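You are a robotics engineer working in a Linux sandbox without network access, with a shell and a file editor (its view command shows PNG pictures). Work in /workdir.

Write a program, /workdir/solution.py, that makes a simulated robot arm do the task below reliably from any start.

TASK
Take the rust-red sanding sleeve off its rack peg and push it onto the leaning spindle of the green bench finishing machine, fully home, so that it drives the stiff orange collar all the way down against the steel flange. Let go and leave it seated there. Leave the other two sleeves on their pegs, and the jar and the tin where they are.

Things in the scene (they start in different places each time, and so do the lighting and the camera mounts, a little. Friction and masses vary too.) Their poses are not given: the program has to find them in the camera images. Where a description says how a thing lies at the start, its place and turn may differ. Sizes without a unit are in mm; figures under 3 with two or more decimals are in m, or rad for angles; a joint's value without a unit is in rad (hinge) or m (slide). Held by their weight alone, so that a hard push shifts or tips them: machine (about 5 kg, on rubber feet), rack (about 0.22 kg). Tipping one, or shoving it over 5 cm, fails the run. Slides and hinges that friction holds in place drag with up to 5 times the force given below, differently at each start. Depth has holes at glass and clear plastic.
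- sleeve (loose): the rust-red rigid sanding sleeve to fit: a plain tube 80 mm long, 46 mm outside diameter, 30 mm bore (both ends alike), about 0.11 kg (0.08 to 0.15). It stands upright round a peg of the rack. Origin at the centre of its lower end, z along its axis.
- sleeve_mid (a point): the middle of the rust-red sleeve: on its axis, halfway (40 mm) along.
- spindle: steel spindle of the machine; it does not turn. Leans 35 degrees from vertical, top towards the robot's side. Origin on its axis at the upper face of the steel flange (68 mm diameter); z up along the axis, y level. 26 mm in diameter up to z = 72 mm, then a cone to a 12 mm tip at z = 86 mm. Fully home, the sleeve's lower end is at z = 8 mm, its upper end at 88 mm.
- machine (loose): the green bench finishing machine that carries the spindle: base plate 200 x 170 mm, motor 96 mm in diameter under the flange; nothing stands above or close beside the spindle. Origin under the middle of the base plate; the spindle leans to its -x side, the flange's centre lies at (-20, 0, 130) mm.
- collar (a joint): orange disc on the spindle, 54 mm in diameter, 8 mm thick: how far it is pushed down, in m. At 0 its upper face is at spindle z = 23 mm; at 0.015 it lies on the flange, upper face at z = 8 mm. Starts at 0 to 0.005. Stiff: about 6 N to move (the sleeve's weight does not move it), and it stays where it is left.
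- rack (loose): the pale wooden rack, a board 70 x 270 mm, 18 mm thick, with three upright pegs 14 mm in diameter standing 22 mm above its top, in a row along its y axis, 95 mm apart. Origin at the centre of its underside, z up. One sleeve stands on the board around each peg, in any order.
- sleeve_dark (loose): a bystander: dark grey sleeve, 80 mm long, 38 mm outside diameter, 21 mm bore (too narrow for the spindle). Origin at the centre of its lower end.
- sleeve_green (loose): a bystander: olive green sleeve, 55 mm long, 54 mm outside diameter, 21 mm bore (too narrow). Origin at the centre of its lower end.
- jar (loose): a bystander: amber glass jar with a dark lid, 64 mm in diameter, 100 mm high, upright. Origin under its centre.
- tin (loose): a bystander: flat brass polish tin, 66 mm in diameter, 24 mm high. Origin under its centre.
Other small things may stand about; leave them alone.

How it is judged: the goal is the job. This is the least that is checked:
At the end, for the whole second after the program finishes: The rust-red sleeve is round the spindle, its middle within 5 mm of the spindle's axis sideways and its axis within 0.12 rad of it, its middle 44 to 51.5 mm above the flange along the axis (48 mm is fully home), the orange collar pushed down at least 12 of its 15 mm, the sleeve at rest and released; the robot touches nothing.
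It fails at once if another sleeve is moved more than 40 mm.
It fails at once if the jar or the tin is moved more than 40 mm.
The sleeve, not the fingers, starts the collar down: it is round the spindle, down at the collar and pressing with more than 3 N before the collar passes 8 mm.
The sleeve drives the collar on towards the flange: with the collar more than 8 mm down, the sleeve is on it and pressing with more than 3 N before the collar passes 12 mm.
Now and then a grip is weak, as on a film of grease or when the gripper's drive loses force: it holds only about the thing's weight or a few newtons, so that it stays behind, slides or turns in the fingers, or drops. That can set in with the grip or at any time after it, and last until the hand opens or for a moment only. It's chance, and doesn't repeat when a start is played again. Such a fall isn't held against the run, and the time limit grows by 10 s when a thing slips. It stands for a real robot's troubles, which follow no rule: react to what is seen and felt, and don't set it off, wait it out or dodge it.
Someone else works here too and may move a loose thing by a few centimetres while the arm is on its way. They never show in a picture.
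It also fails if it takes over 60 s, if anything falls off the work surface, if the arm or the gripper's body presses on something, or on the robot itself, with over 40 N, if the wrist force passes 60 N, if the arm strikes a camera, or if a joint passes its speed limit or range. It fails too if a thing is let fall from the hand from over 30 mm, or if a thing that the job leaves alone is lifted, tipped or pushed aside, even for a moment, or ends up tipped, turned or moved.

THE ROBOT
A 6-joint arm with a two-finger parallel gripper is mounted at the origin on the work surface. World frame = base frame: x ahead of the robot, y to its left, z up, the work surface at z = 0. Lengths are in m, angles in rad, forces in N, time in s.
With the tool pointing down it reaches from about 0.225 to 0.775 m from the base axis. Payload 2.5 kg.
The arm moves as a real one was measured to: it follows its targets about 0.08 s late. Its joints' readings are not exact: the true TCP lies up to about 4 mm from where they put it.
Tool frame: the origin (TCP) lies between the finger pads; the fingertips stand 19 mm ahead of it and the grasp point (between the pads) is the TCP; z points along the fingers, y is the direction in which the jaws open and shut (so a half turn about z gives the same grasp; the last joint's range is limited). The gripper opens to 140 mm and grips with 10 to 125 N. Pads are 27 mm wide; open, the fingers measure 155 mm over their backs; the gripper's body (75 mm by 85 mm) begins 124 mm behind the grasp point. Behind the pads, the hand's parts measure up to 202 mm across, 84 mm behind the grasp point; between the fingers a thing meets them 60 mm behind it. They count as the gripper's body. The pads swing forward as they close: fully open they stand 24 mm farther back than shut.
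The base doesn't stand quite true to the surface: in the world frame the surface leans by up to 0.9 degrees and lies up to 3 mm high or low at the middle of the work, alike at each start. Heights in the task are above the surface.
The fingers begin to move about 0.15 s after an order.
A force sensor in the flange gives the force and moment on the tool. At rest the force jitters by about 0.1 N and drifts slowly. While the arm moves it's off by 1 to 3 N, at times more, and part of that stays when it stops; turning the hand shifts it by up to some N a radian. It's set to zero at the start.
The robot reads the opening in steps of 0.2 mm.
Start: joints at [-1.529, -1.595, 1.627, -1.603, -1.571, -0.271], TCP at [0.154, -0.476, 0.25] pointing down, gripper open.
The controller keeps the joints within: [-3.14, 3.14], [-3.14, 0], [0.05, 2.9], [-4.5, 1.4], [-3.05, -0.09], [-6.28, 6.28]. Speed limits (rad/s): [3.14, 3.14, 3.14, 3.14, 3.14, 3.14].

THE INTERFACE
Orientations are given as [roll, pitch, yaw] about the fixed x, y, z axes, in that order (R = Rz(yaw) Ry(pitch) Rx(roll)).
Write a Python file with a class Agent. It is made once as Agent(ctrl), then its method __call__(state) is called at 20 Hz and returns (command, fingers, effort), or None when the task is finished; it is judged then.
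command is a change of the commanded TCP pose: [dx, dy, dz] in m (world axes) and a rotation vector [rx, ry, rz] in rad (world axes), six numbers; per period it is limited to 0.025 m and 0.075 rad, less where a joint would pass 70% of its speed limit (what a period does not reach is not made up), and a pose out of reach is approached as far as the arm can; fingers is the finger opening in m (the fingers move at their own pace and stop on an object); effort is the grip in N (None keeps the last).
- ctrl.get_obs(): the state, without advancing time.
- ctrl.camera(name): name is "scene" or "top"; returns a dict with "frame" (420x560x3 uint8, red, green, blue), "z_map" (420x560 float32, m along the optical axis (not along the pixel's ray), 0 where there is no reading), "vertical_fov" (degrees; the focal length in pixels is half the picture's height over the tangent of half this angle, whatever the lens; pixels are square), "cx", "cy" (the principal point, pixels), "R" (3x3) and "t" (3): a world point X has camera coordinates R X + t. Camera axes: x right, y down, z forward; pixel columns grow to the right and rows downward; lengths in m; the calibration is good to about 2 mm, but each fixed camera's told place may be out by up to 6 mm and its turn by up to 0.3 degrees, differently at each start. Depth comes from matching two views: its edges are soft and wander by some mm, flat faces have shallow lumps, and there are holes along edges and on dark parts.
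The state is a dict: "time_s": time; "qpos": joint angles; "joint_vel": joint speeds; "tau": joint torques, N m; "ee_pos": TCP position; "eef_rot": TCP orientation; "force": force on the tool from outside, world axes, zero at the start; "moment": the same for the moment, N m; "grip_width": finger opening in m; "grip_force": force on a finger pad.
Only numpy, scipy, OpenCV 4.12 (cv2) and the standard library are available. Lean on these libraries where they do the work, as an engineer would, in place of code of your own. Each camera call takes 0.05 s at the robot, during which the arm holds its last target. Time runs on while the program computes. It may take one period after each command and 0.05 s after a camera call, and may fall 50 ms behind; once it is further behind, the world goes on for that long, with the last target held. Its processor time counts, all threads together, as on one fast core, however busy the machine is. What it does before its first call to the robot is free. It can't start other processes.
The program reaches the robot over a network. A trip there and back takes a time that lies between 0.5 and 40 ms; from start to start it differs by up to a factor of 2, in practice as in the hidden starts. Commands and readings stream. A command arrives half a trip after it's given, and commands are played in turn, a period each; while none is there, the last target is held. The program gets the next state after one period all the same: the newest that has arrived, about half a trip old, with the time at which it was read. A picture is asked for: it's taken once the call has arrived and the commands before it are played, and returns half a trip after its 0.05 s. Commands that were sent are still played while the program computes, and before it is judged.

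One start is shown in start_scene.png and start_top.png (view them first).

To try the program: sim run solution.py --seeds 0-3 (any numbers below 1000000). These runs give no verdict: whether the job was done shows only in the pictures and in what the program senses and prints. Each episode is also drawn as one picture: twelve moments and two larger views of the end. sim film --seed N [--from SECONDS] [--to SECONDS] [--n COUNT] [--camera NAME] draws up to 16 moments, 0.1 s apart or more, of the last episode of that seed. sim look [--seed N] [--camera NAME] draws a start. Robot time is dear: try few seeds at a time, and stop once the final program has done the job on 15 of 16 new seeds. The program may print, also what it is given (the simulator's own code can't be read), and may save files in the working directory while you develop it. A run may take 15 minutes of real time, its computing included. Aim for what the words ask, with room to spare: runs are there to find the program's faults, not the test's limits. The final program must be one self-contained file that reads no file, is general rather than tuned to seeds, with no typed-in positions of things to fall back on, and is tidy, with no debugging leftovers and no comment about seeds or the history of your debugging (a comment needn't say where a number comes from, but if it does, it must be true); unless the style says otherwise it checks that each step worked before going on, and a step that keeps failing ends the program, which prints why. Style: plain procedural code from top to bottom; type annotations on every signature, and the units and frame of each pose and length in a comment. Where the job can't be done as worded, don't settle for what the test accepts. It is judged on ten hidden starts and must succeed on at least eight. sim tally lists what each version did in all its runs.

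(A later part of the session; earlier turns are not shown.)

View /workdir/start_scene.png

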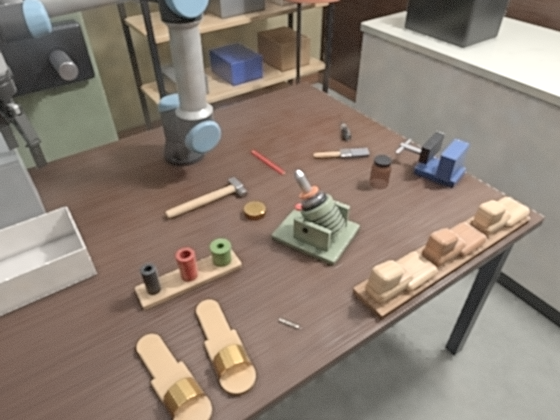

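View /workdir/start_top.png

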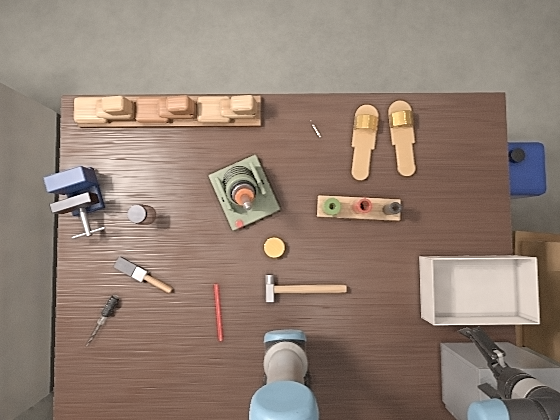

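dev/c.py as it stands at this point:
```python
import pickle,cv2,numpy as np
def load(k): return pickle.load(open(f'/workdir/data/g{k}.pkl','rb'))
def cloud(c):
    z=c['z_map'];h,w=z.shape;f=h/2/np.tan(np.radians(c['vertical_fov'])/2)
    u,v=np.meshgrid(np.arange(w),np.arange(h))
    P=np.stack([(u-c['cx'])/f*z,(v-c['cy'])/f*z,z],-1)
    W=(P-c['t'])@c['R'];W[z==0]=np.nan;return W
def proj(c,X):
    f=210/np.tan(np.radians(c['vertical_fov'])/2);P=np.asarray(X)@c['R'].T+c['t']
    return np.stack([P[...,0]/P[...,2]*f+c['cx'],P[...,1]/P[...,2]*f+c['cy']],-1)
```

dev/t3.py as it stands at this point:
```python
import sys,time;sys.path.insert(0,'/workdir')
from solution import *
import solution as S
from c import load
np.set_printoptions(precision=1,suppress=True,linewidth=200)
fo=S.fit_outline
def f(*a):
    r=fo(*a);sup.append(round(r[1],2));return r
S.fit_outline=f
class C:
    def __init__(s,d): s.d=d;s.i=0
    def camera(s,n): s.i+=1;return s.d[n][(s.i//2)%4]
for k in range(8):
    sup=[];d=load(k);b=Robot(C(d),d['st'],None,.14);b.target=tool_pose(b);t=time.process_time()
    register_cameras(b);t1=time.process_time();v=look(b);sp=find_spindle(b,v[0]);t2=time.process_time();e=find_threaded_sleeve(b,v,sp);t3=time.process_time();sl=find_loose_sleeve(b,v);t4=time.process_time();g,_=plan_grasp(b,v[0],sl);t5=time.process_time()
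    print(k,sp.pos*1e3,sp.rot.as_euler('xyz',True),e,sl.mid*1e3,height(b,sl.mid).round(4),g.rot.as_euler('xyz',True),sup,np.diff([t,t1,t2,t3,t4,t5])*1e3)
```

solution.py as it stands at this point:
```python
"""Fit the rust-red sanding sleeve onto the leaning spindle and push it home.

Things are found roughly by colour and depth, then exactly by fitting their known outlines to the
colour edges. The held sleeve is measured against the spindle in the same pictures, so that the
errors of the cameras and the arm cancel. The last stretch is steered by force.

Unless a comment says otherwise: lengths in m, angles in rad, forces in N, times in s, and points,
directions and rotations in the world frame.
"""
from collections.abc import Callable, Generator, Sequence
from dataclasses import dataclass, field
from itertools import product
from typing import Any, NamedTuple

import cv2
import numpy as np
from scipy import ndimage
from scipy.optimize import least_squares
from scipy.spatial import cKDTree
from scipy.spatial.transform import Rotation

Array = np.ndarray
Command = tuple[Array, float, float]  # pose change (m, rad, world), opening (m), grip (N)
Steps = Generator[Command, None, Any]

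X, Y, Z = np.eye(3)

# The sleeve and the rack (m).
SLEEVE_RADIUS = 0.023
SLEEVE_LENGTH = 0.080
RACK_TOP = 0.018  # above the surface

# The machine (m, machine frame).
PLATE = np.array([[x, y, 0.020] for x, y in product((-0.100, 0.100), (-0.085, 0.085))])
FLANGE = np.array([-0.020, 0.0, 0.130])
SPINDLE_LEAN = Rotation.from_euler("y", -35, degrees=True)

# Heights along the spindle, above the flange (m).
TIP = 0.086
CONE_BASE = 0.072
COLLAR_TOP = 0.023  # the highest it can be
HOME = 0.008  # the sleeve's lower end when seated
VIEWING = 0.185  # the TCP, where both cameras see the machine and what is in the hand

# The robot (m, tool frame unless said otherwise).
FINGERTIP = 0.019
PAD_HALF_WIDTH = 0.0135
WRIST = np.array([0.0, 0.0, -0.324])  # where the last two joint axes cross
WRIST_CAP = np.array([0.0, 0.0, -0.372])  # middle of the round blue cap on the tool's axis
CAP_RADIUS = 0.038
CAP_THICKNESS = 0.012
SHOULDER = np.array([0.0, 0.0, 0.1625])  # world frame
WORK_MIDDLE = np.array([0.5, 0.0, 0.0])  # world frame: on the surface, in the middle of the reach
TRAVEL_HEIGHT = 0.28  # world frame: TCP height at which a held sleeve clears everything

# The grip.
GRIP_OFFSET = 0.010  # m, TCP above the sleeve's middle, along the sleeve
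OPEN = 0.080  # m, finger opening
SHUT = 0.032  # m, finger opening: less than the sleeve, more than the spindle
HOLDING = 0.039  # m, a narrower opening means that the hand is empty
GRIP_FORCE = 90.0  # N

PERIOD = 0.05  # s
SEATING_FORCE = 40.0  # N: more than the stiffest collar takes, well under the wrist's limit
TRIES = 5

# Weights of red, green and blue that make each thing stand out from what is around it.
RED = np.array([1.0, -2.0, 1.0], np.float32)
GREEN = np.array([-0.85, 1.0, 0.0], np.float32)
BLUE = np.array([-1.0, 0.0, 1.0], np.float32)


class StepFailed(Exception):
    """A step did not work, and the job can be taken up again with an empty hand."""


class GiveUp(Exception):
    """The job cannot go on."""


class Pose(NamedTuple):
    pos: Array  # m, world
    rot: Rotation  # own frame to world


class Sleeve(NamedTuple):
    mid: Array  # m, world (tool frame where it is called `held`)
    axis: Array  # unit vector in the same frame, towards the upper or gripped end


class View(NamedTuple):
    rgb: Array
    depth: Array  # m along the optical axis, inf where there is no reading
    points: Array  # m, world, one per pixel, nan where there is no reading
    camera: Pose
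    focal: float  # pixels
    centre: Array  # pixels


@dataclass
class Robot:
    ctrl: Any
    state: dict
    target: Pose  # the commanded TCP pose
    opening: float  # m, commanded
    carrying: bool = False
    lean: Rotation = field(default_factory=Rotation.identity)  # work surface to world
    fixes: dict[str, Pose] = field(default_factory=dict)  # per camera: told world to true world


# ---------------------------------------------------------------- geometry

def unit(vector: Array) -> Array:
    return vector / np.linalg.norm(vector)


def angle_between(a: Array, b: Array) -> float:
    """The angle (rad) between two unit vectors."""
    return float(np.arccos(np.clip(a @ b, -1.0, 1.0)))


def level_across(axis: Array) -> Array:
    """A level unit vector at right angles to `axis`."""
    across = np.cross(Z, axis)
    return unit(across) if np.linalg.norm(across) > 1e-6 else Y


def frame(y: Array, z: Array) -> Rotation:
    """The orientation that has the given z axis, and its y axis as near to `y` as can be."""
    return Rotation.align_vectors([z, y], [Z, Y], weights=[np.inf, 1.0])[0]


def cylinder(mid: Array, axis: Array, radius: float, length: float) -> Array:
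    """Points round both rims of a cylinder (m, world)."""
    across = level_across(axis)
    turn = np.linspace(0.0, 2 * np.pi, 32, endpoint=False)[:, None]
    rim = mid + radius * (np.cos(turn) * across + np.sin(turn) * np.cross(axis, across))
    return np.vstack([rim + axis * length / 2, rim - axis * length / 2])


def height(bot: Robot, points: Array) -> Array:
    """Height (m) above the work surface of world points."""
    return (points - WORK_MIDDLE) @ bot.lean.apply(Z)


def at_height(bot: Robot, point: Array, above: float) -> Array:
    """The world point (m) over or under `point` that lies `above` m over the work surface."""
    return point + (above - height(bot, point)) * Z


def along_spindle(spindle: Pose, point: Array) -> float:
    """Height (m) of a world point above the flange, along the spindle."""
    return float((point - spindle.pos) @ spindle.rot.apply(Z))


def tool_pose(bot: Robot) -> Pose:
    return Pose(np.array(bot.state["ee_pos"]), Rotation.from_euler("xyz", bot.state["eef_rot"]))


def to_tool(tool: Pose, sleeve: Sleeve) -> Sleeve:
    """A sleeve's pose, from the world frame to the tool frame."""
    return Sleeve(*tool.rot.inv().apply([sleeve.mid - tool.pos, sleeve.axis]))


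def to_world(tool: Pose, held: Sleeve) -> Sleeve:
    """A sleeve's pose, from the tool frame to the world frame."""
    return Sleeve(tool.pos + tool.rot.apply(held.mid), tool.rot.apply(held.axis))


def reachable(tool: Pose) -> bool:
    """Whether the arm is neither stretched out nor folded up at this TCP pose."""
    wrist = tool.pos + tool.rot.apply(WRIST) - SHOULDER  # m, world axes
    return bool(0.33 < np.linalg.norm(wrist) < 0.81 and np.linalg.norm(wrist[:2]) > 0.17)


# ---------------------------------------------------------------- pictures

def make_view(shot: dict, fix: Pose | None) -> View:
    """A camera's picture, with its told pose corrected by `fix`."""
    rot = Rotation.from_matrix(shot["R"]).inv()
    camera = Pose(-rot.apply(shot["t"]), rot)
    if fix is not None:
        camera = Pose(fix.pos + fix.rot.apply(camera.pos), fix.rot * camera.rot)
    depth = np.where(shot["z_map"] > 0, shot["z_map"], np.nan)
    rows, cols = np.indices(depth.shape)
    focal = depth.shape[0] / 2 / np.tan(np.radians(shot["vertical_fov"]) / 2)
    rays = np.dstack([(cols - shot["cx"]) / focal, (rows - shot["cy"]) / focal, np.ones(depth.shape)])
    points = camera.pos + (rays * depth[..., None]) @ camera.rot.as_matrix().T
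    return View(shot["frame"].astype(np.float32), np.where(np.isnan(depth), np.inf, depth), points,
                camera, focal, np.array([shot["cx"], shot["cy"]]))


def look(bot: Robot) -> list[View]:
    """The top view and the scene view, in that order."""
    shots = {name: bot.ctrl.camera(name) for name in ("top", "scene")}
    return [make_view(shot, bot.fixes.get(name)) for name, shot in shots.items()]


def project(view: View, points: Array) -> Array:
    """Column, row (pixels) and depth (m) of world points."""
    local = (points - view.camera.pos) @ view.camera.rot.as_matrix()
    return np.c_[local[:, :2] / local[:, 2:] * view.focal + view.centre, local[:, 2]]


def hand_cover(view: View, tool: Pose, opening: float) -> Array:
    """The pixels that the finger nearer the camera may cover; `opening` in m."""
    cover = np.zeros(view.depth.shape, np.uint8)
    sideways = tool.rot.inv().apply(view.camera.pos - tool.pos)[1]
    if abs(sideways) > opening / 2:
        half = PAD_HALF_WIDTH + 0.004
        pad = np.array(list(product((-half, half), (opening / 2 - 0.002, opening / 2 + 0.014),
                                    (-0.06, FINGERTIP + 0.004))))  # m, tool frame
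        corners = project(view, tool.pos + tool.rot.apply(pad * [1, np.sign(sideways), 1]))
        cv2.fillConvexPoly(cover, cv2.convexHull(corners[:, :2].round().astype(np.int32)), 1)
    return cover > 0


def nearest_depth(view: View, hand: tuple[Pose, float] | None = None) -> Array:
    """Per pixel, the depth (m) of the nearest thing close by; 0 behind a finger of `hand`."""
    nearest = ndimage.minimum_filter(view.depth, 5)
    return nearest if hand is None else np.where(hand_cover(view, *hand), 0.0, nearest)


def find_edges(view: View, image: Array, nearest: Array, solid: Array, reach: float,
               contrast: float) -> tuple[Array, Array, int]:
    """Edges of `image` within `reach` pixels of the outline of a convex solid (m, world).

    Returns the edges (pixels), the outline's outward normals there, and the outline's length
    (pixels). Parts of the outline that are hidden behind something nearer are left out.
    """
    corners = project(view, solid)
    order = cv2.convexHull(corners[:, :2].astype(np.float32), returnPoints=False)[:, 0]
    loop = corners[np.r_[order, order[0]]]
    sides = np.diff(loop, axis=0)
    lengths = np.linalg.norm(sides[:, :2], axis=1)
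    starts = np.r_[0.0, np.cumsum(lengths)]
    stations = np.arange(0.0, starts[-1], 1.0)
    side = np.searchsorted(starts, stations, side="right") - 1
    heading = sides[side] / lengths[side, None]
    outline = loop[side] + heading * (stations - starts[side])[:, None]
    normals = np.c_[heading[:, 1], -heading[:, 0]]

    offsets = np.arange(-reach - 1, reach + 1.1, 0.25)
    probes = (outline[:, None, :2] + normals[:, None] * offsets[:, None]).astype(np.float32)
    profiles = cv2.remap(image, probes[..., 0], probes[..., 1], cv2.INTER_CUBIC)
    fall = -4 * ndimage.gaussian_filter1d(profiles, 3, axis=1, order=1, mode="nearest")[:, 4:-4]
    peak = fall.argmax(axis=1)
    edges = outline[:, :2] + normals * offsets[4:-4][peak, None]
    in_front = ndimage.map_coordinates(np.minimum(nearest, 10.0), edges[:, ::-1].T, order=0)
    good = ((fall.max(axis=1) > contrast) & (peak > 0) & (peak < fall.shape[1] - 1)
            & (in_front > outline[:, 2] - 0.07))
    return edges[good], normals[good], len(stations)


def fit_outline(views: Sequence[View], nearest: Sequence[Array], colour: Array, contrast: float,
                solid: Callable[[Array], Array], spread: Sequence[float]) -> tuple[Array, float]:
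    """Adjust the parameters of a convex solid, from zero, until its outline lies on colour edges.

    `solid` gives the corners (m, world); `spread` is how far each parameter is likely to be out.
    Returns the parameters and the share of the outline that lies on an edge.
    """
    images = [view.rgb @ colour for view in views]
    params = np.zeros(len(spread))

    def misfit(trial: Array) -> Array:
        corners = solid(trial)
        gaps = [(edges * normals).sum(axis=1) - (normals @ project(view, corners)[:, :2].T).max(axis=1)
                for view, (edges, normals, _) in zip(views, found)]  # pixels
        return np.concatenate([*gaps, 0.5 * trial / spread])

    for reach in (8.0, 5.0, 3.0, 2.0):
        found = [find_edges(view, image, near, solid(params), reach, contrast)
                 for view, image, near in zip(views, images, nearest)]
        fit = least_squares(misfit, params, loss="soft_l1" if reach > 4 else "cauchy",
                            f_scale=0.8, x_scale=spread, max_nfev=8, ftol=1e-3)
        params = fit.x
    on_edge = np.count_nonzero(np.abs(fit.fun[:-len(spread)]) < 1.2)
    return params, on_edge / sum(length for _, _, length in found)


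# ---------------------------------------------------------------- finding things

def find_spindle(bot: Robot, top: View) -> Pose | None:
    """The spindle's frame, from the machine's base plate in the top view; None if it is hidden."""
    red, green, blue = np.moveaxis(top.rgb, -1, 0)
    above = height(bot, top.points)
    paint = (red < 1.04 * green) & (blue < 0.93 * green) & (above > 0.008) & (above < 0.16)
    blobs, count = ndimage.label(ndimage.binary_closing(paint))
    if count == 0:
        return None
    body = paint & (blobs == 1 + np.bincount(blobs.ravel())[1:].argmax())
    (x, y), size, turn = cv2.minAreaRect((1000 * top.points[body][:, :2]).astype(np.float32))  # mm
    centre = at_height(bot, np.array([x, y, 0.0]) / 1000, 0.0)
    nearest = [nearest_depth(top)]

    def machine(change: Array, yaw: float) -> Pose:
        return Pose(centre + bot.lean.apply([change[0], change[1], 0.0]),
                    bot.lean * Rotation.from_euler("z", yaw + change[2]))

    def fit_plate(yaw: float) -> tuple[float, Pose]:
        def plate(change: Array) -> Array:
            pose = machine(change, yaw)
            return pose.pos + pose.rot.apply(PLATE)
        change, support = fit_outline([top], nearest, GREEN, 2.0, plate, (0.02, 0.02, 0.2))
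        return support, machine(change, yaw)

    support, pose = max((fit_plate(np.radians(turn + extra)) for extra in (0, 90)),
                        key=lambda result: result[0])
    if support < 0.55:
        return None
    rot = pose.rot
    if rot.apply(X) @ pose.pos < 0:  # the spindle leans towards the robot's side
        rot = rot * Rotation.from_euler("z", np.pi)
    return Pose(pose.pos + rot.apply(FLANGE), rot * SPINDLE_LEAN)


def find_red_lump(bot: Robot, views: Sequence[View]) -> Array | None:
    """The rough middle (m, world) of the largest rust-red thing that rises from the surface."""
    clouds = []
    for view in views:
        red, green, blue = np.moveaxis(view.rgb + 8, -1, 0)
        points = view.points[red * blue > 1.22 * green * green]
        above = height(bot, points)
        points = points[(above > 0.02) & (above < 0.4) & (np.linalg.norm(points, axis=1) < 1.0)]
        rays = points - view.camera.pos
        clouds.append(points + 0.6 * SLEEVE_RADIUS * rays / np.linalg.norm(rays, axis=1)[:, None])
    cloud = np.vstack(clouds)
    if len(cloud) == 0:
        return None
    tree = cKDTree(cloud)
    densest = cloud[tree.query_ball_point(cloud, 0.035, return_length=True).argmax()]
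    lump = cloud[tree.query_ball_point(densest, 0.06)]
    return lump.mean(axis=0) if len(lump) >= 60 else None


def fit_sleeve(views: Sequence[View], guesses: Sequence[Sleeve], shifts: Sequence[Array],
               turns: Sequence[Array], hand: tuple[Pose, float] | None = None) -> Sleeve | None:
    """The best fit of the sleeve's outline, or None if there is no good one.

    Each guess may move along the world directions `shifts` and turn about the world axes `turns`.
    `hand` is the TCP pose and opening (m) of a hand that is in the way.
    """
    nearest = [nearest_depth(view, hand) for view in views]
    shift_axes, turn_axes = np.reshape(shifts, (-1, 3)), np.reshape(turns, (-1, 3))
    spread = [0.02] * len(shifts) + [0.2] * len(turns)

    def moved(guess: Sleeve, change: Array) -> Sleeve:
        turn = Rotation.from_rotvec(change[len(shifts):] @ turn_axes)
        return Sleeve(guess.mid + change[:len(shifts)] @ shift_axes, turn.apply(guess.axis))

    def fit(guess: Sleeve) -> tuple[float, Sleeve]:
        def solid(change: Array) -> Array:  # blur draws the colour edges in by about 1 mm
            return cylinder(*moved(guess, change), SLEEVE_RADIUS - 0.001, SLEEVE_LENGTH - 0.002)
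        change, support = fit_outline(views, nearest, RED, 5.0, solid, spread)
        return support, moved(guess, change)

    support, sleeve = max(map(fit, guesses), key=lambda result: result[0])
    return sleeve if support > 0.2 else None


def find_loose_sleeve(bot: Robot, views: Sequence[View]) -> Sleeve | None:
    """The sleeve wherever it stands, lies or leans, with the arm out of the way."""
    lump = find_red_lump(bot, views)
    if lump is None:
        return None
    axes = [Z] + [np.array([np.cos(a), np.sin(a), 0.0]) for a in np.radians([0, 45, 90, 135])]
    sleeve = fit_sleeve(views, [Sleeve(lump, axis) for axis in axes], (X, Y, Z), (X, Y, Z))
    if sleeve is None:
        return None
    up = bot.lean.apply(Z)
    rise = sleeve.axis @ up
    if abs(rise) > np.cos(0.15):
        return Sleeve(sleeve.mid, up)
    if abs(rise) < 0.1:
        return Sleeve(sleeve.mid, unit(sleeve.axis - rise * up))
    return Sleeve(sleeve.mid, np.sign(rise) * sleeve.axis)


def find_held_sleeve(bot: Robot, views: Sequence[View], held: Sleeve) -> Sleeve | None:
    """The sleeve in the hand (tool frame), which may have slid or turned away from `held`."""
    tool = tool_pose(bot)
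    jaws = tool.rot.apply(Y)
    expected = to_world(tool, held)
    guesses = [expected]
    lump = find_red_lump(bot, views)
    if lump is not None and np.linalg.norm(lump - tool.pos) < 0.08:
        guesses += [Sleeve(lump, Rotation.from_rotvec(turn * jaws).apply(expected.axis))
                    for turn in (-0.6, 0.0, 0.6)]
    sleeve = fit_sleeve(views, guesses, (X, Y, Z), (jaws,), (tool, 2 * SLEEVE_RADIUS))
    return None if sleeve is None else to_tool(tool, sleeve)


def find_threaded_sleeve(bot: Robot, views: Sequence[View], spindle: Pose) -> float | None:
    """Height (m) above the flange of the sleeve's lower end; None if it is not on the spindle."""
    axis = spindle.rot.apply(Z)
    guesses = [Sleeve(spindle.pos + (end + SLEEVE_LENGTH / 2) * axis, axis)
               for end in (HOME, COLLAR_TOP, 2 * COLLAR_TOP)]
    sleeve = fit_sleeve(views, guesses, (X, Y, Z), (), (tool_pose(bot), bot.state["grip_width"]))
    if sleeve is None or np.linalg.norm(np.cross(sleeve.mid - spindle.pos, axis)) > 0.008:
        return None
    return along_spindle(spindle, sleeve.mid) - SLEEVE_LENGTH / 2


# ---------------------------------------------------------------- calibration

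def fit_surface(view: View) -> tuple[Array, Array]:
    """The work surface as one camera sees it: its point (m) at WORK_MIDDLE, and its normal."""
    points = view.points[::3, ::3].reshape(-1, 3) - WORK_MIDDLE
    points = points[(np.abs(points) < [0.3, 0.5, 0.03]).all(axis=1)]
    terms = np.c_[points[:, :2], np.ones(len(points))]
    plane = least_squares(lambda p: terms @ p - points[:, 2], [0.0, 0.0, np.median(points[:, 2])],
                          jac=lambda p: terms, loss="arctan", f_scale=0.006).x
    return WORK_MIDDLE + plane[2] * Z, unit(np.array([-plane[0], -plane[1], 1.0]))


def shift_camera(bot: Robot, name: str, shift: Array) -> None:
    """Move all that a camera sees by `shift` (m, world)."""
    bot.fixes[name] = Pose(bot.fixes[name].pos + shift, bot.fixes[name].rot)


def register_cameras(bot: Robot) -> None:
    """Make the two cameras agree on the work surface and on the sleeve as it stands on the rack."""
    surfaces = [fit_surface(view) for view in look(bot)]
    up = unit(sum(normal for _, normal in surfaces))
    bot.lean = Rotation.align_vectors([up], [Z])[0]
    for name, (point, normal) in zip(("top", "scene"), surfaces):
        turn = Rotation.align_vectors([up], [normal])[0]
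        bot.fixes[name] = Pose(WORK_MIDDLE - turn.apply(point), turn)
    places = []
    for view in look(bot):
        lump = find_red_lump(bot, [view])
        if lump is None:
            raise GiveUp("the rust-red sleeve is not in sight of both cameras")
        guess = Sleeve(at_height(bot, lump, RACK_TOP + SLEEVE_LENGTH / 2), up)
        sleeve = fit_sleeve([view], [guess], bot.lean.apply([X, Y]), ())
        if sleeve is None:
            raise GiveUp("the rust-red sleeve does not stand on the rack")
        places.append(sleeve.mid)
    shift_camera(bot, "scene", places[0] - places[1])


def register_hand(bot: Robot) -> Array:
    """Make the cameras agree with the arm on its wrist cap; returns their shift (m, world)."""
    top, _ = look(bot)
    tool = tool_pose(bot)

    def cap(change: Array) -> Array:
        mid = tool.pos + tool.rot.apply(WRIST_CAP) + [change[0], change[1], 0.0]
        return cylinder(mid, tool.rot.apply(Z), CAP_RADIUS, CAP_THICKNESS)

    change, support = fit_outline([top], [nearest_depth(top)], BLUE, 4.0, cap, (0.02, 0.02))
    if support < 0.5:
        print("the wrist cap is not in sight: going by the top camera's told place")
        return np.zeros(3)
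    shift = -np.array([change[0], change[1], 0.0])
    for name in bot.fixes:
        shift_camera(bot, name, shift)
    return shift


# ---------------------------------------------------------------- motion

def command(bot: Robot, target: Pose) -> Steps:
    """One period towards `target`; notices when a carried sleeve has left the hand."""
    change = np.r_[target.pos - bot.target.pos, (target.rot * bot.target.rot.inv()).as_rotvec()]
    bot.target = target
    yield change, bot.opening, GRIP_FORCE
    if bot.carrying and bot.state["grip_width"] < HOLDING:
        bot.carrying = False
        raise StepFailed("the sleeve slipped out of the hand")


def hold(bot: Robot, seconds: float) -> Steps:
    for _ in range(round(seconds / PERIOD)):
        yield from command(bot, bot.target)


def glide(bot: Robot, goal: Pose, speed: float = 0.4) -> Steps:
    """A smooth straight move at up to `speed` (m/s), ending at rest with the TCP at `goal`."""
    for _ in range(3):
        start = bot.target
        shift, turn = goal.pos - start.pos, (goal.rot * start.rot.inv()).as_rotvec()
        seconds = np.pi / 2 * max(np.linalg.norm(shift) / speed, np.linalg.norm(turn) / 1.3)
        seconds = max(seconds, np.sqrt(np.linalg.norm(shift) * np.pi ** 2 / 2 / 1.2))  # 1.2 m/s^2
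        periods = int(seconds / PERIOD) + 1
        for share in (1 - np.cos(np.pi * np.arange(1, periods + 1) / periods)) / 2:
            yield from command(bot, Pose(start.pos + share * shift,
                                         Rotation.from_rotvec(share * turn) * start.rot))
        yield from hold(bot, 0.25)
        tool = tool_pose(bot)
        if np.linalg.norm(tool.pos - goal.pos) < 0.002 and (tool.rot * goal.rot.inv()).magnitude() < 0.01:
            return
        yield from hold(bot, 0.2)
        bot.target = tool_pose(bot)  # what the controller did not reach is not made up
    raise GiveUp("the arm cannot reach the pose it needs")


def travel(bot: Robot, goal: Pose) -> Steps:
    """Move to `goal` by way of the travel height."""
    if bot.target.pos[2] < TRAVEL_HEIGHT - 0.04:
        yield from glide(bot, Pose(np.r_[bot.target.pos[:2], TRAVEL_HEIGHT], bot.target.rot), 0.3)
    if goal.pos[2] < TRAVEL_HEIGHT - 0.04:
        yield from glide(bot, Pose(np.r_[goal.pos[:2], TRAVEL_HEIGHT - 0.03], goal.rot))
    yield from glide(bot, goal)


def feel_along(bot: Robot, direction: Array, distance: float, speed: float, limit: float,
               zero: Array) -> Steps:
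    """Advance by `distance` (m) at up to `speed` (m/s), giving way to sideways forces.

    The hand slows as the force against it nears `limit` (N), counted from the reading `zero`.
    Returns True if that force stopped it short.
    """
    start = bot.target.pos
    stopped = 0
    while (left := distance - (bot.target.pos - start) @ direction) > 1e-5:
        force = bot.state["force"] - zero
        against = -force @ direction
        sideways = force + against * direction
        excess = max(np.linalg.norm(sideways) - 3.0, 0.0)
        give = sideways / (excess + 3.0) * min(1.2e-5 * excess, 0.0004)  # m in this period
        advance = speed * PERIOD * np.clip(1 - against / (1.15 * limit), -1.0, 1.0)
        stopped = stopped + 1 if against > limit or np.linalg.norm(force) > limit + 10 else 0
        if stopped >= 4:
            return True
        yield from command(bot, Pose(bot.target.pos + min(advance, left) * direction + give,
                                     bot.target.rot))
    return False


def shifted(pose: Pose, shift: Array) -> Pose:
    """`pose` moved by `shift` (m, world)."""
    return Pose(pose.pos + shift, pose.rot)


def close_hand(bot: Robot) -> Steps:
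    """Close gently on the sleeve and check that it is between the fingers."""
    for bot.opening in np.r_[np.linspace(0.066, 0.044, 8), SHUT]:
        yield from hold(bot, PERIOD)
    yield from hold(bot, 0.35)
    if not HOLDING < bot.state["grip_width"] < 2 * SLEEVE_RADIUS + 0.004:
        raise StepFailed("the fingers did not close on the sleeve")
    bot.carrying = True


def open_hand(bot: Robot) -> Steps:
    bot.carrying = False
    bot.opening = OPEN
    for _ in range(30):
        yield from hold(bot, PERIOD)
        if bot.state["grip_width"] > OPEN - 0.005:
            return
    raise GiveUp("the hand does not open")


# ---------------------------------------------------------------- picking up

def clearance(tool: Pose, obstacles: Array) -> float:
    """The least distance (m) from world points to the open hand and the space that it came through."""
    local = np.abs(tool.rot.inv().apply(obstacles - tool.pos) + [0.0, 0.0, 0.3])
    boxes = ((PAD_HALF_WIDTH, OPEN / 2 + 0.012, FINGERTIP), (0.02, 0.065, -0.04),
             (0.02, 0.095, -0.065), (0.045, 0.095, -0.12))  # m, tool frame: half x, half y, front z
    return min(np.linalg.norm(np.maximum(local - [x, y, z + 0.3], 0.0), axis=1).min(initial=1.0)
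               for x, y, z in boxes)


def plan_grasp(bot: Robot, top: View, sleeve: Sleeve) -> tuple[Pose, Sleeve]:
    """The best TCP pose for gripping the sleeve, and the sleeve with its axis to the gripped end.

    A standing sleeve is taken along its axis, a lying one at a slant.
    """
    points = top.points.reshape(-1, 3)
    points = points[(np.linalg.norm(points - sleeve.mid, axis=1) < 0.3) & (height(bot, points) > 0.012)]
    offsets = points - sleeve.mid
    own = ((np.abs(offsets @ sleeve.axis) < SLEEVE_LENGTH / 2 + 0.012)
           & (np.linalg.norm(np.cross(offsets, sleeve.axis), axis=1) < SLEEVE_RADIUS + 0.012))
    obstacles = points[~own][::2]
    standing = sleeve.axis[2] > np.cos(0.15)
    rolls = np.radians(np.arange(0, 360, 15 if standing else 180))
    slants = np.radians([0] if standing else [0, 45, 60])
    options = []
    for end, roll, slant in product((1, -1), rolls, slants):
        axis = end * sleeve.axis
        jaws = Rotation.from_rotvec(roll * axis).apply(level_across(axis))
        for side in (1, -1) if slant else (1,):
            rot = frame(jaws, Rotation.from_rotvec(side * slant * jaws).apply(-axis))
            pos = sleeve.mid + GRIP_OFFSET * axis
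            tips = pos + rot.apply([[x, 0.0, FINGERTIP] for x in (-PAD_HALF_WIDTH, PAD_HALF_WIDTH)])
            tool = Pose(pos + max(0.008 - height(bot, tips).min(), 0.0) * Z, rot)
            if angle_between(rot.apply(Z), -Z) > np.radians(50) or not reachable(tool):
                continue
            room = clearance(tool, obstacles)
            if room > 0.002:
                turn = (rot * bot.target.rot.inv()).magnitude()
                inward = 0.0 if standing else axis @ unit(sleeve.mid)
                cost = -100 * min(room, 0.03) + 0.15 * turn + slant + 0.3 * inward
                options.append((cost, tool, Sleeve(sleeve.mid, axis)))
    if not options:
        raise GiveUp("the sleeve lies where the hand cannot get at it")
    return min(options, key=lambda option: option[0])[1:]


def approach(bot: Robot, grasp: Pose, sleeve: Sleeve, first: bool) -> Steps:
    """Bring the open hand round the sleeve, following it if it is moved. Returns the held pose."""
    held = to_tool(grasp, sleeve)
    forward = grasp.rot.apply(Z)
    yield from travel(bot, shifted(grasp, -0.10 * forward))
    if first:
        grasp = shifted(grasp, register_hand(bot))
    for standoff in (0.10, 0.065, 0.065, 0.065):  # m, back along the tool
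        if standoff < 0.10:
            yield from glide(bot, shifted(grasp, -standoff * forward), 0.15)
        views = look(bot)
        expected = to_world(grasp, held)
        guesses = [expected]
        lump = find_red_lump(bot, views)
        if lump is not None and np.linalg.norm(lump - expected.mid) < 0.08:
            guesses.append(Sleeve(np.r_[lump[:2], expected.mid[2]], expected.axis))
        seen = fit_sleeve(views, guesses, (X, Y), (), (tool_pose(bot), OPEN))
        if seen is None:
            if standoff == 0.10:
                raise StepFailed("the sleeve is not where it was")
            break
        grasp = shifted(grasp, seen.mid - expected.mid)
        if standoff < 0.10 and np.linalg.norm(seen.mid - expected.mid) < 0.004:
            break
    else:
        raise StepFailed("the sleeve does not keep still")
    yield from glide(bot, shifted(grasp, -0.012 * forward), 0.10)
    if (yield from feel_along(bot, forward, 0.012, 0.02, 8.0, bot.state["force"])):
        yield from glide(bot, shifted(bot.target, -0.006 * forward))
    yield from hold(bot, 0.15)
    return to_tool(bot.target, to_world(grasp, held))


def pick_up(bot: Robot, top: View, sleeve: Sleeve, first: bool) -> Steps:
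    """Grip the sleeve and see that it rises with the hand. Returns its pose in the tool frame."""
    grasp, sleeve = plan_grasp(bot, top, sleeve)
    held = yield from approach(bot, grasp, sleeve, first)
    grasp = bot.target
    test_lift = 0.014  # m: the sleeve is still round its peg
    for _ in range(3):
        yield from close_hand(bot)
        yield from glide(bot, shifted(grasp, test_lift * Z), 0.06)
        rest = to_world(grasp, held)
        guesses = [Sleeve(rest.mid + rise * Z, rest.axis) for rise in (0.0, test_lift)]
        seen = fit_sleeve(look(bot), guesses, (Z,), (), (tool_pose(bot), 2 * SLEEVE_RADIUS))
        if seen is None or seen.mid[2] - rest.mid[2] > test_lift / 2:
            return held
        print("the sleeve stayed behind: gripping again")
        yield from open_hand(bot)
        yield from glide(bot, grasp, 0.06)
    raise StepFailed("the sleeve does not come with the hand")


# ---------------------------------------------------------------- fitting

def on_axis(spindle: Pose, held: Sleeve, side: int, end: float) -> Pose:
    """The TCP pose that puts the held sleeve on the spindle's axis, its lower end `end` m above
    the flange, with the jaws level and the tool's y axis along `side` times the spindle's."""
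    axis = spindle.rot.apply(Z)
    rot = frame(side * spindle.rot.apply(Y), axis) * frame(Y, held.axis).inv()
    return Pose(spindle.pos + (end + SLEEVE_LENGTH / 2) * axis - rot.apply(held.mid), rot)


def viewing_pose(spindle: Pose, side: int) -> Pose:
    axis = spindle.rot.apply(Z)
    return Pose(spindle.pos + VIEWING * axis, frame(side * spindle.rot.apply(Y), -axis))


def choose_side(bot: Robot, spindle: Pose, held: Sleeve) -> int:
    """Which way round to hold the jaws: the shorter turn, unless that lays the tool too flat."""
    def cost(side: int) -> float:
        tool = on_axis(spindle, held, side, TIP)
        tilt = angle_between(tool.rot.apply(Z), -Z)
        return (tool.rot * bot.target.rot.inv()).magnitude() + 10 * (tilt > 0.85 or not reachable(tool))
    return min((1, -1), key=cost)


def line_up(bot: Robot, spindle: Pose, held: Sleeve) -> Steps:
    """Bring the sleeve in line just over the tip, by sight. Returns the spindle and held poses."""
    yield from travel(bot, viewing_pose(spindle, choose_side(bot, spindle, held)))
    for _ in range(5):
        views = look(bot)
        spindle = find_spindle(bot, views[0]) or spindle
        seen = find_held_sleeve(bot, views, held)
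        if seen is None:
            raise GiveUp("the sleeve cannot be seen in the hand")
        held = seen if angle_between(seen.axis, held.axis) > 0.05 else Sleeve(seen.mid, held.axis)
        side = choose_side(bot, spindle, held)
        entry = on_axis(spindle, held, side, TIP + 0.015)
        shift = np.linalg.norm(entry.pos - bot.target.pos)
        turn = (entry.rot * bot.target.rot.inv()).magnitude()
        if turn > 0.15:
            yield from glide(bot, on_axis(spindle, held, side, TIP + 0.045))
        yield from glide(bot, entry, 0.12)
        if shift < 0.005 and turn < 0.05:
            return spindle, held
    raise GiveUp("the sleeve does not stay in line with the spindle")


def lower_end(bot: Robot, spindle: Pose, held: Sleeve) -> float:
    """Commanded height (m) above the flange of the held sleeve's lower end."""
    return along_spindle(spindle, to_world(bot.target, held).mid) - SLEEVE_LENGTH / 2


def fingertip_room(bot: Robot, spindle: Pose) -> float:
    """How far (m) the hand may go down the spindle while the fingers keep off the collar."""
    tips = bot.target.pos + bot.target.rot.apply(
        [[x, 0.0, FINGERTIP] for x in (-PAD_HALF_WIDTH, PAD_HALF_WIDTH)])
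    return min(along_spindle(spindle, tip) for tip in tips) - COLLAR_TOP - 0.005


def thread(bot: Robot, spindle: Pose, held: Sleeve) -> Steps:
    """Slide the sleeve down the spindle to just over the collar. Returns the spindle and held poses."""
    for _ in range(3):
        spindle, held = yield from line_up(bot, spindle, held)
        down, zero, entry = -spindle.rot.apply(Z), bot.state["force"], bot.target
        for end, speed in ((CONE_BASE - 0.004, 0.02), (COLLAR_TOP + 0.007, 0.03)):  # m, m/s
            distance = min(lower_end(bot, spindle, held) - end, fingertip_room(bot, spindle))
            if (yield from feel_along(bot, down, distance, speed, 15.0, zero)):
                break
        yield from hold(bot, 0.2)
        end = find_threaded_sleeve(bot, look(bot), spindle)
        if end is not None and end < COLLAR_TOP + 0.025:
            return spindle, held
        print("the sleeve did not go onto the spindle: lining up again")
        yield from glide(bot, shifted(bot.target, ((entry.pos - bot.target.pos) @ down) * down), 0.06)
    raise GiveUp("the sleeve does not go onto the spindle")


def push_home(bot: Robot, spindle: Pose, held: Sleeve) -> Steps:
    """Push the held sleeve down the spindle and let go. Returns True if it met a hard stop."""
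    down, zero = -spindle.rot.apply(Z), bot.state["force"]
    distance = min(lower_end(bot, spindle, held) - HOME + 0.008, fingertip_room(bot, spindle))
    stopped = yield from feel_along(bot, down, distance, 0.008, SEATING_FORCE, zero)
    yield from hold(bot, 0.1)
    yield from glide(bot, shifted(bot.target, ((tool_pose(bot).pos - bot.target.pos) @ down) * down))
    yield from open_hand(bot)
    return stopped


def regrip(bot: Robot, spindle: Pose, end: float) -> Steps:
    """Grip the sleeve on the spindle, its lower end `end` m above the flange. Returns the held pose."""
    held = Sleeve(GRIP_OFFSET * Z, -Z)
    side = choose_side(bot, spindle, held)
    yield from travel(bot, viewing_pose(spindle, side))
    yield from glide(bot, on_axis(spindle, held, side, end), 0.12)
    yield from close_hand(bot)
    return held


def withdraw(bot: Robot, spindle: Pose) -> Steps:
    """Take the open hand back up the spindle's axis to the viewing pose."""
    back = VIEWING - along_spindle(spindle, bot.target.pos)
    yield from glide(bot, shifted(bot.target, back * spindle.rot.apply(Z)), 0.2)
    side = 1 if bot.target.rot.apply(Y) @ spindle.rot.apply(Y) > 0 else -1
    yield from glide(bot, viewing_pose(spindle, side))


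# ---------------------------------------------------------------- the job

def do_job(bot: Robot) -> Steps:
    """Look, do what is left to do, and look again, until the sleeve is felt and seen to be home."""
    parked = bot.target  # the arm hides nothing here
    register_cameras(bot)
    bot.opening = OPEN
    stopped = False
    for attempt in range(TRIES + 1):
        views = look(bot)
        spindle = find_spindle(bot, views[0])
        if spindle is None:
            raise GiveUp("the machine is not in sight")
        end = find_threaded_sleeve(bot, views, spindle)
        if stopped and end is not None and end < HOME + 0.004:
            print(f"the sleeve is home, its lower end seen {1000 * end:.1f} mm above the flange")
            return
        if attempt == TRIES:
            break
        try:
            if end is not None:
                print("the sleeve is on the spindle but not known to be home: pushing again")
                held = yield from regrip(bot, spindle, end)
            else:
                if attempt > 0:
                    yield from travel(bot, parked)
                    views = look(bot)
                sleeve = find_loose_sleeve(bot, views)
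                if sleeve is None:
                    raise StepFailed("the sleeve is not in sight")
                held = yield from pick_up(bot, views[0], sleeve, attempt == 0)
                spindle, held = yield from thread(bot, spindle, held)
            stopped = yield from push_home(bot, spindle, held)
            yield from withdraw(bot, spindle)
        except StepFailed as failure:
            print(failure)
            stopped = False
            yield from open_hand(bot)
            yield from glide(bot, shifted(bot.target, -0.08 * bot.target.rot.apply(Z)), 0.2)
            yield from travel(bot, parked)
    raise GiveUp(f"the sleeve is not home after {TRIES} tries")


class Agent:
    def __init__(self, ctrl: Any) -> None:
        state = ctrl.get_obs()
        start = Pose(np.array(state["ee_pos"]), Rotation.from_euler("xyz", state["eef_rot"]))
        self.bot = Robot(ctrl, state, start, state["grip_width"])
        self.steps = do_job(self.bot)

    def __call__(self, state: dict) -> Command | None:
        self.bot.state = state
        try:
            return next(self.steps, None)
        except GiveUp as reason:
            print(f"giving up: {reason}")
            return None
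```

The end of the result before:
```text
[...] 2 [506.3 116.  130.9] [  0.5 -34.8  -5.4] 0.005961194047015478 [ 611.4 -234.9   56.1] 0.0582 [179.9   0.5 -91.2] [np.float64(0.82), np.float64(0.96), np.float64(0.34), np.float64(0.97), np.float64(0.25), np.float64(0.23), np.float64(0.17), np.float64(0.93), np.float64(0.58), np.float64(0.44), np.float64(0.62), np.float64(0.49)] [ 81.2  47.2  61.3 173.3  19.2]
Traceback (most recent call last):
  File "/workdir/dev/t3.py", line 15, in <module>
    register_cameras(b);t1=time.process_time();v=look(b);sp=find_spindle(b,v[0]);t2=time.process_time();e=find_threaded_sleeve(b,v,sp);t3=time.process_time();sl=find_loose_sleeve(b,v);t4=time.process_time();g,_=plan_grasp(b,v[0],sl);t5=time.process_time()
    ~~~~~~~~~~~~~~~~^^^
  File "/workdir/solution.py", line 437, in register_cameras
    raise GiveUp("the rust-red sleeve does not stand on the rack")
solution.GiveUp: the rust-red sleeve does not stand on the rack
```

```bash
cd /workdir/dev; cat > t4.py <<'E'
import sys,time;sys.path.insert(0,'/workdir')
from solution import *
from c import load
T=[]
for k in range(8):
    d=load(k);b=Robot(None,d['st'],None,.14);row=[]
    for n in('top','scene'):
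        v=make_view(d[n][0],None);print(k,n,find_red_lump(b,[v]))
        r,g,bl=np.moveaxis(v.rgb+8,-1,0);m=r*bl>1.22*g*g;im=v.rgb[...,::-1].astype(np.uint8).copy();im[m]=(255,0,255);im[m&(v.points[...,2]>.02)]=(0,255,0);row.append(im)
    T.append(np.hstack(row))
cv2.imwrite('z.png',np.vstack([T[3],T[7],T[1]]))
E
python3 t4.py
```

View /workdir/dev/z.png

```text
0 top [ 0.41340108 -0.33791998  0.06179683]
0 scene [ 0.39910845 -0.33474132  0.06327206]
1 top [ 0.44198697 -0.18839407  0.04252268]
1 scene [ 0.44240153 -0.18712864  0.0553259 ]
2 top [0.666922   0.62342522 0.068022  ]
2 scene [ 0.59694835 -0.22614219  0.05565954]
3 top [0.66432113 0.61436883 0.06202252]
3 scene [ 0.45648318 -0.17024078  0.05856746]
4 top [ 0.59220185 -0.09807117  0.04646905]
4 scene [ 0.58569989 -0.09561239  0.06754083]
5 top [ 0.46829506 -0.15506052  0.05271381]
5 scene [ 0.46824478 -0.15315727  0.06056785]
6 top [0.65521764 0.62207456 0.04867836]
6 scene [ 0.67067126 -0.02769974  0.06262613]
7 top [ 0.49927702 -0.2633591   0.0593263 ]
7 scene [ 0.49367489 -0.25286627  0.06410377]
```

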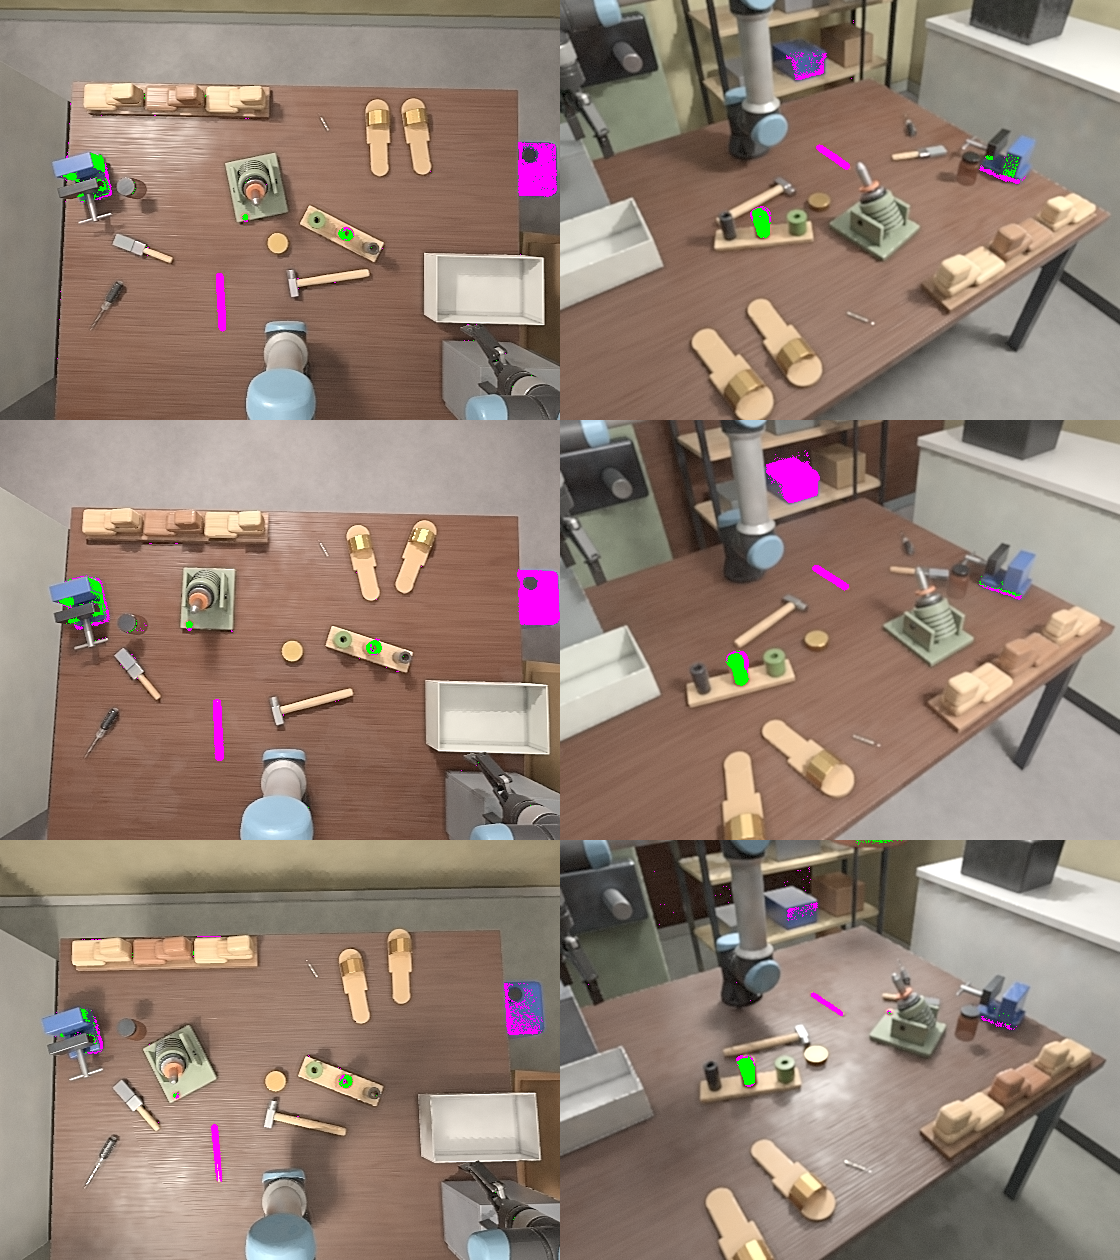

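```bash
cd /workdir; cat > dev/ed1.py <<'E'
s=open('solution.py').read()
def rep(a,b):
    global s
    assert s.count(a)==1,a
    s=s.replace(a,b)
rep('''def find_red_lump(bot: Robot, views: Sequence[View]) -> Array | None:
    """The rough middle (m, world) of the largest rust-red thing that rises from the surface."""
''','''def rust_red(view: View) -> Array:
    """The pixels that have the sleeve's colour."""
    red, green, blue = np.moveaxis(view.rgb + 8, -1, 0)
    return (red > 1.25 * green) & (red * blue > 1.17 * green * green)


def find_red_lump(bot: Robot, views: Sequence[View], near: Array, within: float) -> Array | None:
    """The rough middle (m, world) of the largest raised rust-red thing `within` m of `near`."""
''')
rep('''        red, green, blue = np.moveaxis(view.rgb + 8, -1, 0)
        points = view.points[red * blue > 1.22 * green * green]
        above = height(bot, points)
        points = points[(above > 0.02) & (above < 0.4) & (np.linalg.norm(points, axis=1) < 1.0)]
''','''        points = view.points[ndimage.binary_opening(rust_red(view), np.ones((2, 2)))]
        points = points[(height(bot, points) > 0.02) & (np.linalg.norm(points - near, axis=1) < within)]
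''')
rep("if len(lump) >= 60 else","if len(lump) >= 30 else")
rep('''    lump = find_red_lump(bot, views)
    if lump is None:
        return None
''','''    lump = find_red_lump(bot, views, np.zeros(3), 0.9)
    if lump is None:
        return None
''')
rep('''    lump = find_red_lump(bot, views)
    if lump is not None and np.linalg.norm(lump - tool.pos) < 0.08:''','''    lump = find_red_lump(bot, views, tool.pos, 0.1)
    if lump is not None:''')
rep('''        lump = find_red_lump(bot, views)
        if lump is not None and np.linalg.norm(lump - expected.mid) < 0.08:''','''        lump = find_red_lump(bot, views, expected.mid, 0.12)
        if lump is not None:''')
rep('''    places = []
    for view in look(bot):
        lump = find_red_lump(bot, [view])
        if lump is None:
            raise GiveUp("the rust-red sleeve is not in sight of both cameras")
        guess = Sleeve(at_height(bot, lump, RACK_TOP + SLEEVE_LENGTH / 2), up)
        sleeve = fit_sleeve([view], [guess], bot.lean.apply([X, Y]), ())
''','''    views = look(bot)
    rough = find_red_lump(bot, views, np.zeros(3), 0.9)
    if rough is None:
        raise GiveUp("the rust-red sleeve is not in sight")
    places = []
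    for view in views:
        guesses = [Sleeve(at_height(bot, lump, RACK_TOP + SLEEVE_LENGTH / 2), up)
                   for lump in (rough, find_red_lump(bot, [view], rough, 0.07)) if lump is not None]
        sleeve = fit_sleeve([view], guesses, bot.lean.apply([X, Y]), ())
''')
rep('''def fit_sleeve(''','''def red_share(views: Sequence[View], nearest: Sequence[Array], solid: Array) -> float:
    """The share of rust-red among the pixels in which a convex solid (m, world) would be seen."""
    inside = []
    for view, near in zip(views, nearest):
        corners = project(view, solid)
        pixels = ndimage.binary_erosion(silhouette(view, corners)) & (near > corners[:, 2].min() - 0.03)
        inside.append(rust_red(view)[pixels])
    return float(np.concatenate(inside).sum() / max(sum(map(len, inside)), 50))


def fit_sleeve(''')
rep('''    return sleeve if support > 0.2 else None''','''    share = red_share(views, nearest, cylinder(*sleeve, SLEEVE_RADIUS, SLEEVE_LENGTH))
    return sleeve if support > 0.2 and share > 0.4 else None''')
a=s.index('def hand_cover');b=s.index('def find_edges')
s=s[:a]+'''def silhouette(view: View, corners: Array) -> Array:
    """The pixels inside the convex hull of projected corners."""
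    mask = np.zeros(view.depth.shape, np.uint8)
    cv2.fillConvexPoly(mask, cv2.convexHull(corners[:, :2].round().astype(np.int32)), 1)
    return mask > 0


def nearest_depth(view: View, hand: tuple[Pose, float] | None = None) -> Array:
    """Per pixel, the depth (m) of the nearest thing close by.

    The depth map misses the fingers, so it is 0 behind the nearer finger of `hand`, which is a
    TCP pose and an opening (m).
    """
    nearest = cv2.erode(view.depth, np.ones((5, 5), np.uint8))
    if hand is not None:
        tool, opening = hand
        sideways = tool.rot.inv().apply(view.camera.pos - tool.pos)[1]
        if abs(sideways) > opening / 2:
            half = PAD_HALF_WIDTH + 0.004
            faces = np.sign(sideways) * (opening / 2 + np.array([-0.002, 0.014]))
            pad = list(product((-half, half), faces, (-0.06, FINGERTIP + 0.004)))  # m, tool frame
            nearest[silhouette(view, project(view, tool.pos + tool.rot.apply(pad)))] = 0.0
    return nearest


'''+s[b:]
rep("np.where(np.isnan(depth), np.inf, depth), points,","np.nan_to_num(depth, nan=FAR), points,")
rep("optical axis, inf where","optical axis, FAR where")
rep("np.minimum(nearest, 10.0)","nearest")
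rep("# Weights of red","FAR = 10.0  # m, the depth given to pixels that have no reading\n\n# Weights of red")
open('solution.py','w').write(s)
E
python3 dev/ed1.py; cd dev; sed -i 's/^S.fit_outline=f/S.fit_outline=f;rs=S.red_share\ndef f2(*a):\n    r=rs(*a);sup.append(f"s{r:.2f}");return r\nS.red_share=f2/; s/round(r\[1\],2)/float(round(r[1],2))/' t3.py;OMP_NUM_THREADS=1 OPENBLAS_NUM_THREADS=1 python3 t3.py
cat > hooks.py <<'E'

# ===== dev hooks
import pickle as _pk, os as _os, time as _tm
np.set_printoptions(precision=1,suppress=True,linewidth=200)
_B=[None];_LOG=[];_SH=[];_sup=[]
def _t(): return f"{_B[0].state['time_s']:5.1f}"
def _fmt(r):
    if isinstance(r,Sleeve): return f"S{r.mid*1e3} ax{r.axis*100}"
    if isinstance(r,Pose): return f"P{r.pos*1e3} {r.rot.as_euler('xyz',True)}"
    if isinstance(r,tuple): return ' '.join(map(_fmt,r))
    if isinstance(r,(float,np.ndarray)): return str(np.round(r*1e3,1))
    return str(r)
def _wrap(n):
    f=globals()[n]
    def g(*a,**k):
        r=f(*a,**k);print(_t(),n,_fmt(r),' '.join(_sup));_sup.clear();return r
    globals()[n]=g
for _n in ('find_spindle','find_loose_sleeve','find_held_sleeve','find_threaded_sleeve','register_hand','plan_grasp'): _wrap(_n)
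_fo=fit_outline;_rs=red_share;_fs=fit_sleeve
def fit_outline(*a):
    r=_fo(*a);_sup.append(f'{r[1]:.2f}');return r
def red_share(*a):
    r=_rs(*a);_sup.append(f's{r:.2f}');return r
def fit_sleeve(views,guesses,shifts,turns,hand=None):
    r=_fs(views,guesses,shifts,turns,hand);_SH.append((_t(),[v._replace(points=None,rgb=v.rgb.astype(np.uint8)) for v in views],guesses,shifts,turns,hand,r))
    if len(shifts)<3: print(_t(),' fit',None if r is None else (r.mid-guesses[0].mid)*1e3,' '.join(_sup));_sup.clear()
    return r
_fa=feel_along
def feel_along(bot,d,dist,sp,lim,zero):
    i=len(_LOG);p=bot.target.pos;r=yield from _fa(bot,d,dist,sp,lim,zero)
    F=np.array([l[0]['force']-zero for l in _LOG[i:]]+[np.zeros(3)]);a=-F@d;m=bot.target.pos-p
    print(_t(),f' feel {dist*1e3:.1f} went {m@d*1e3:.1f} side {np.linalg.norm(m-(m@d)*d)*1e3:.1f} Fa {a.max():.1f} Fl {np.linalg.norm(F+a[:,None]*d,axis=1).max():.1f}',r, a[::5].round().astype(int) if lim>30 else '');return r
_A=Agent
class Agent(_A):
    def __init__(s,c):
        super().__init__(c);_B[0]=s.bot;_LOG.clear();_SH.clear();s.weak=False
    def __call__(s,st):
        _LOG.append((st,s.bot.target.pos,s.bot.opening));r=super().__call__(st)
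        w=s.bot.carrying and st['grip_force']<50
        if w!=s.weak: print(_t(),'GRIPFORCE',st['grip_force'],st['grip_width']);s.weak=w
        if r is not None and 'INJECT' in globals(): r=INJECT(s,st,r)
        if r is None:
            n=f'/workdir/runs/{int(_tm.time()*10)%10**7}.pkl';print(_t(),'saved',n)
            _pk.dump((_LOG,[(t,[tuple(v[:3])+(tuple(v.camera),)+tuple(v[4:]) for v in vs],[tuple(g) for g in gs],sh,tu,h and (tuple(h[0]),h[1]),r and tuple(r)) for t,vs,gs,sh,tu,h,r in _SH]),open(n,'wb'))
        return r
E
cat > run.sh <<'E'
cd /workdir; mkdir -p runs; cat solution.py dev/hooks.py $2 > dev/dbg.py; sim run dev/dbg.py --seeds $1
E
```

```text
0 [598.4 216.6 130.8] [  0.4 -34.6  -8. ] None [ 411.3 -335.5   55.7] 0.0574 [179.7   0.5 -75.8] [0.85, 0.85, 's0.91', 0.94, 0.94, 's0.95', 0.16, 0.91, 0.21, 0.2, 0.21, 's0.02', 0.91, 0.6, 0.87, 0.92, 0.44, 's0.95'] [139.2  42.5  54.9 173.7  24. ]
1 [493.9 337.4 133. ] [  0.7 -35.   27.1] None [ 443.5 -183.1   57.1] 0.0585 [-180.     0.6  -66.2] [0.91, 0.89, 's0.78', 0.89, 0.95, 's0.91', 0.92, 0.25, 0.31, 0.29, 0.2, 's0.01', 0.82, 0.53, 0.79, 0.68, 0.46, 's0.87'] [103.2  42.1  49.3 149.4  18.7]
2 [506.3 116.  130.9] [  0.5 -34.8  -5.4] None [ 611.2 -235.    55.9] 0.0579 [-180.     0.5  -76.2] [0.82, 0.82, 's0.87', 0.96, 0.96, 's0.95', 0.34, 0.97, 0.25, 0.25, 0.17, 's0.07', 0.93, 0.6, 0.43, 0.93, 0.47, 's0.93'] [ 93.3  41.3  54.  167.   19. ]
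3 [582.7 105.1 129.9] [  0.2 -34.8  13. ] None [ 457.9 -176.6   57.7] 0.0579 [ 179.8    0.1 -103.3] [0.94, 0.94, 's0.83', 0.98, 0.98, 's0.98', 0.97, 0.37, 0.33, 0.25, 0.23, 's0.03', 0.99, 0.54, 0.54, 0.96, 0.54, 's0.92'] [100.   41.7  61.6 164.1  18.9]
4 [593.8 146.3 130. ] [  0.3 -34.6  -5.7] None [590.3 -99.9  57.5] 0.0585 [-179.9    0.4  -19. ] [1.0, 1.0, 's0.95', 0.91, 0.91, 's0.93', 0.28, 0.95, 0.29, 0.27, 0.22, 's0.26', 0.9, 0.43, 0.9, 0.86, 0.49, 's0.93'] [ 92.2  40.4  59.6 158.5  19.4]
5 [607.8 161.7 130. ] [  0.3 -34.7   1.2] None [ 469.8 -151.6   57.6] 0.058 [179.6   0.2 -94.6] [1.0, 1.0, 's0.88', 0.95, 0.95, 's0.91', 0.97, 0.41, 0.32, 0.33, 0.16, 's0.15', 0.96, 0.47, 0.36, 0.9, 0.54, 's0.90'] [ 92.7  43.2  58.7 158.2  18.9]
6 [536.1 232.9 130.5] [  0.2 -34.9   4.5] None [673.8 -33.2  57.9] 0.0585 [ 179.8   -0.  -133.4] [0.88, 0.88, 's0.77', 0.81, 0.81, 's0.86', 0.94, 0.26, 0.26, 0.15, 0.17, 's0.00', 0.91, 0.53, 0.81, 0.79, 0.6, 's0.84'] [ 95.5  40.7  58.  153.7  19.5]
7 [623.8 266.1 130.8] [  0.3 -34.8  -0.3] None [ 496.6 -257.8   56. ] 0.0572 [179.9   0.3 -66.1] [0.79, 0.77, 's0.79', 0.82, 0.8, 's0.95', 0.15, 0.88, 0.24, 0.24, 0.22, 's0.00', 0.82, 0.47, 0.79, 0.79, 0.39, 's0.90'] [ 92.7  39.4  52.9 156.5  18.7]
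```

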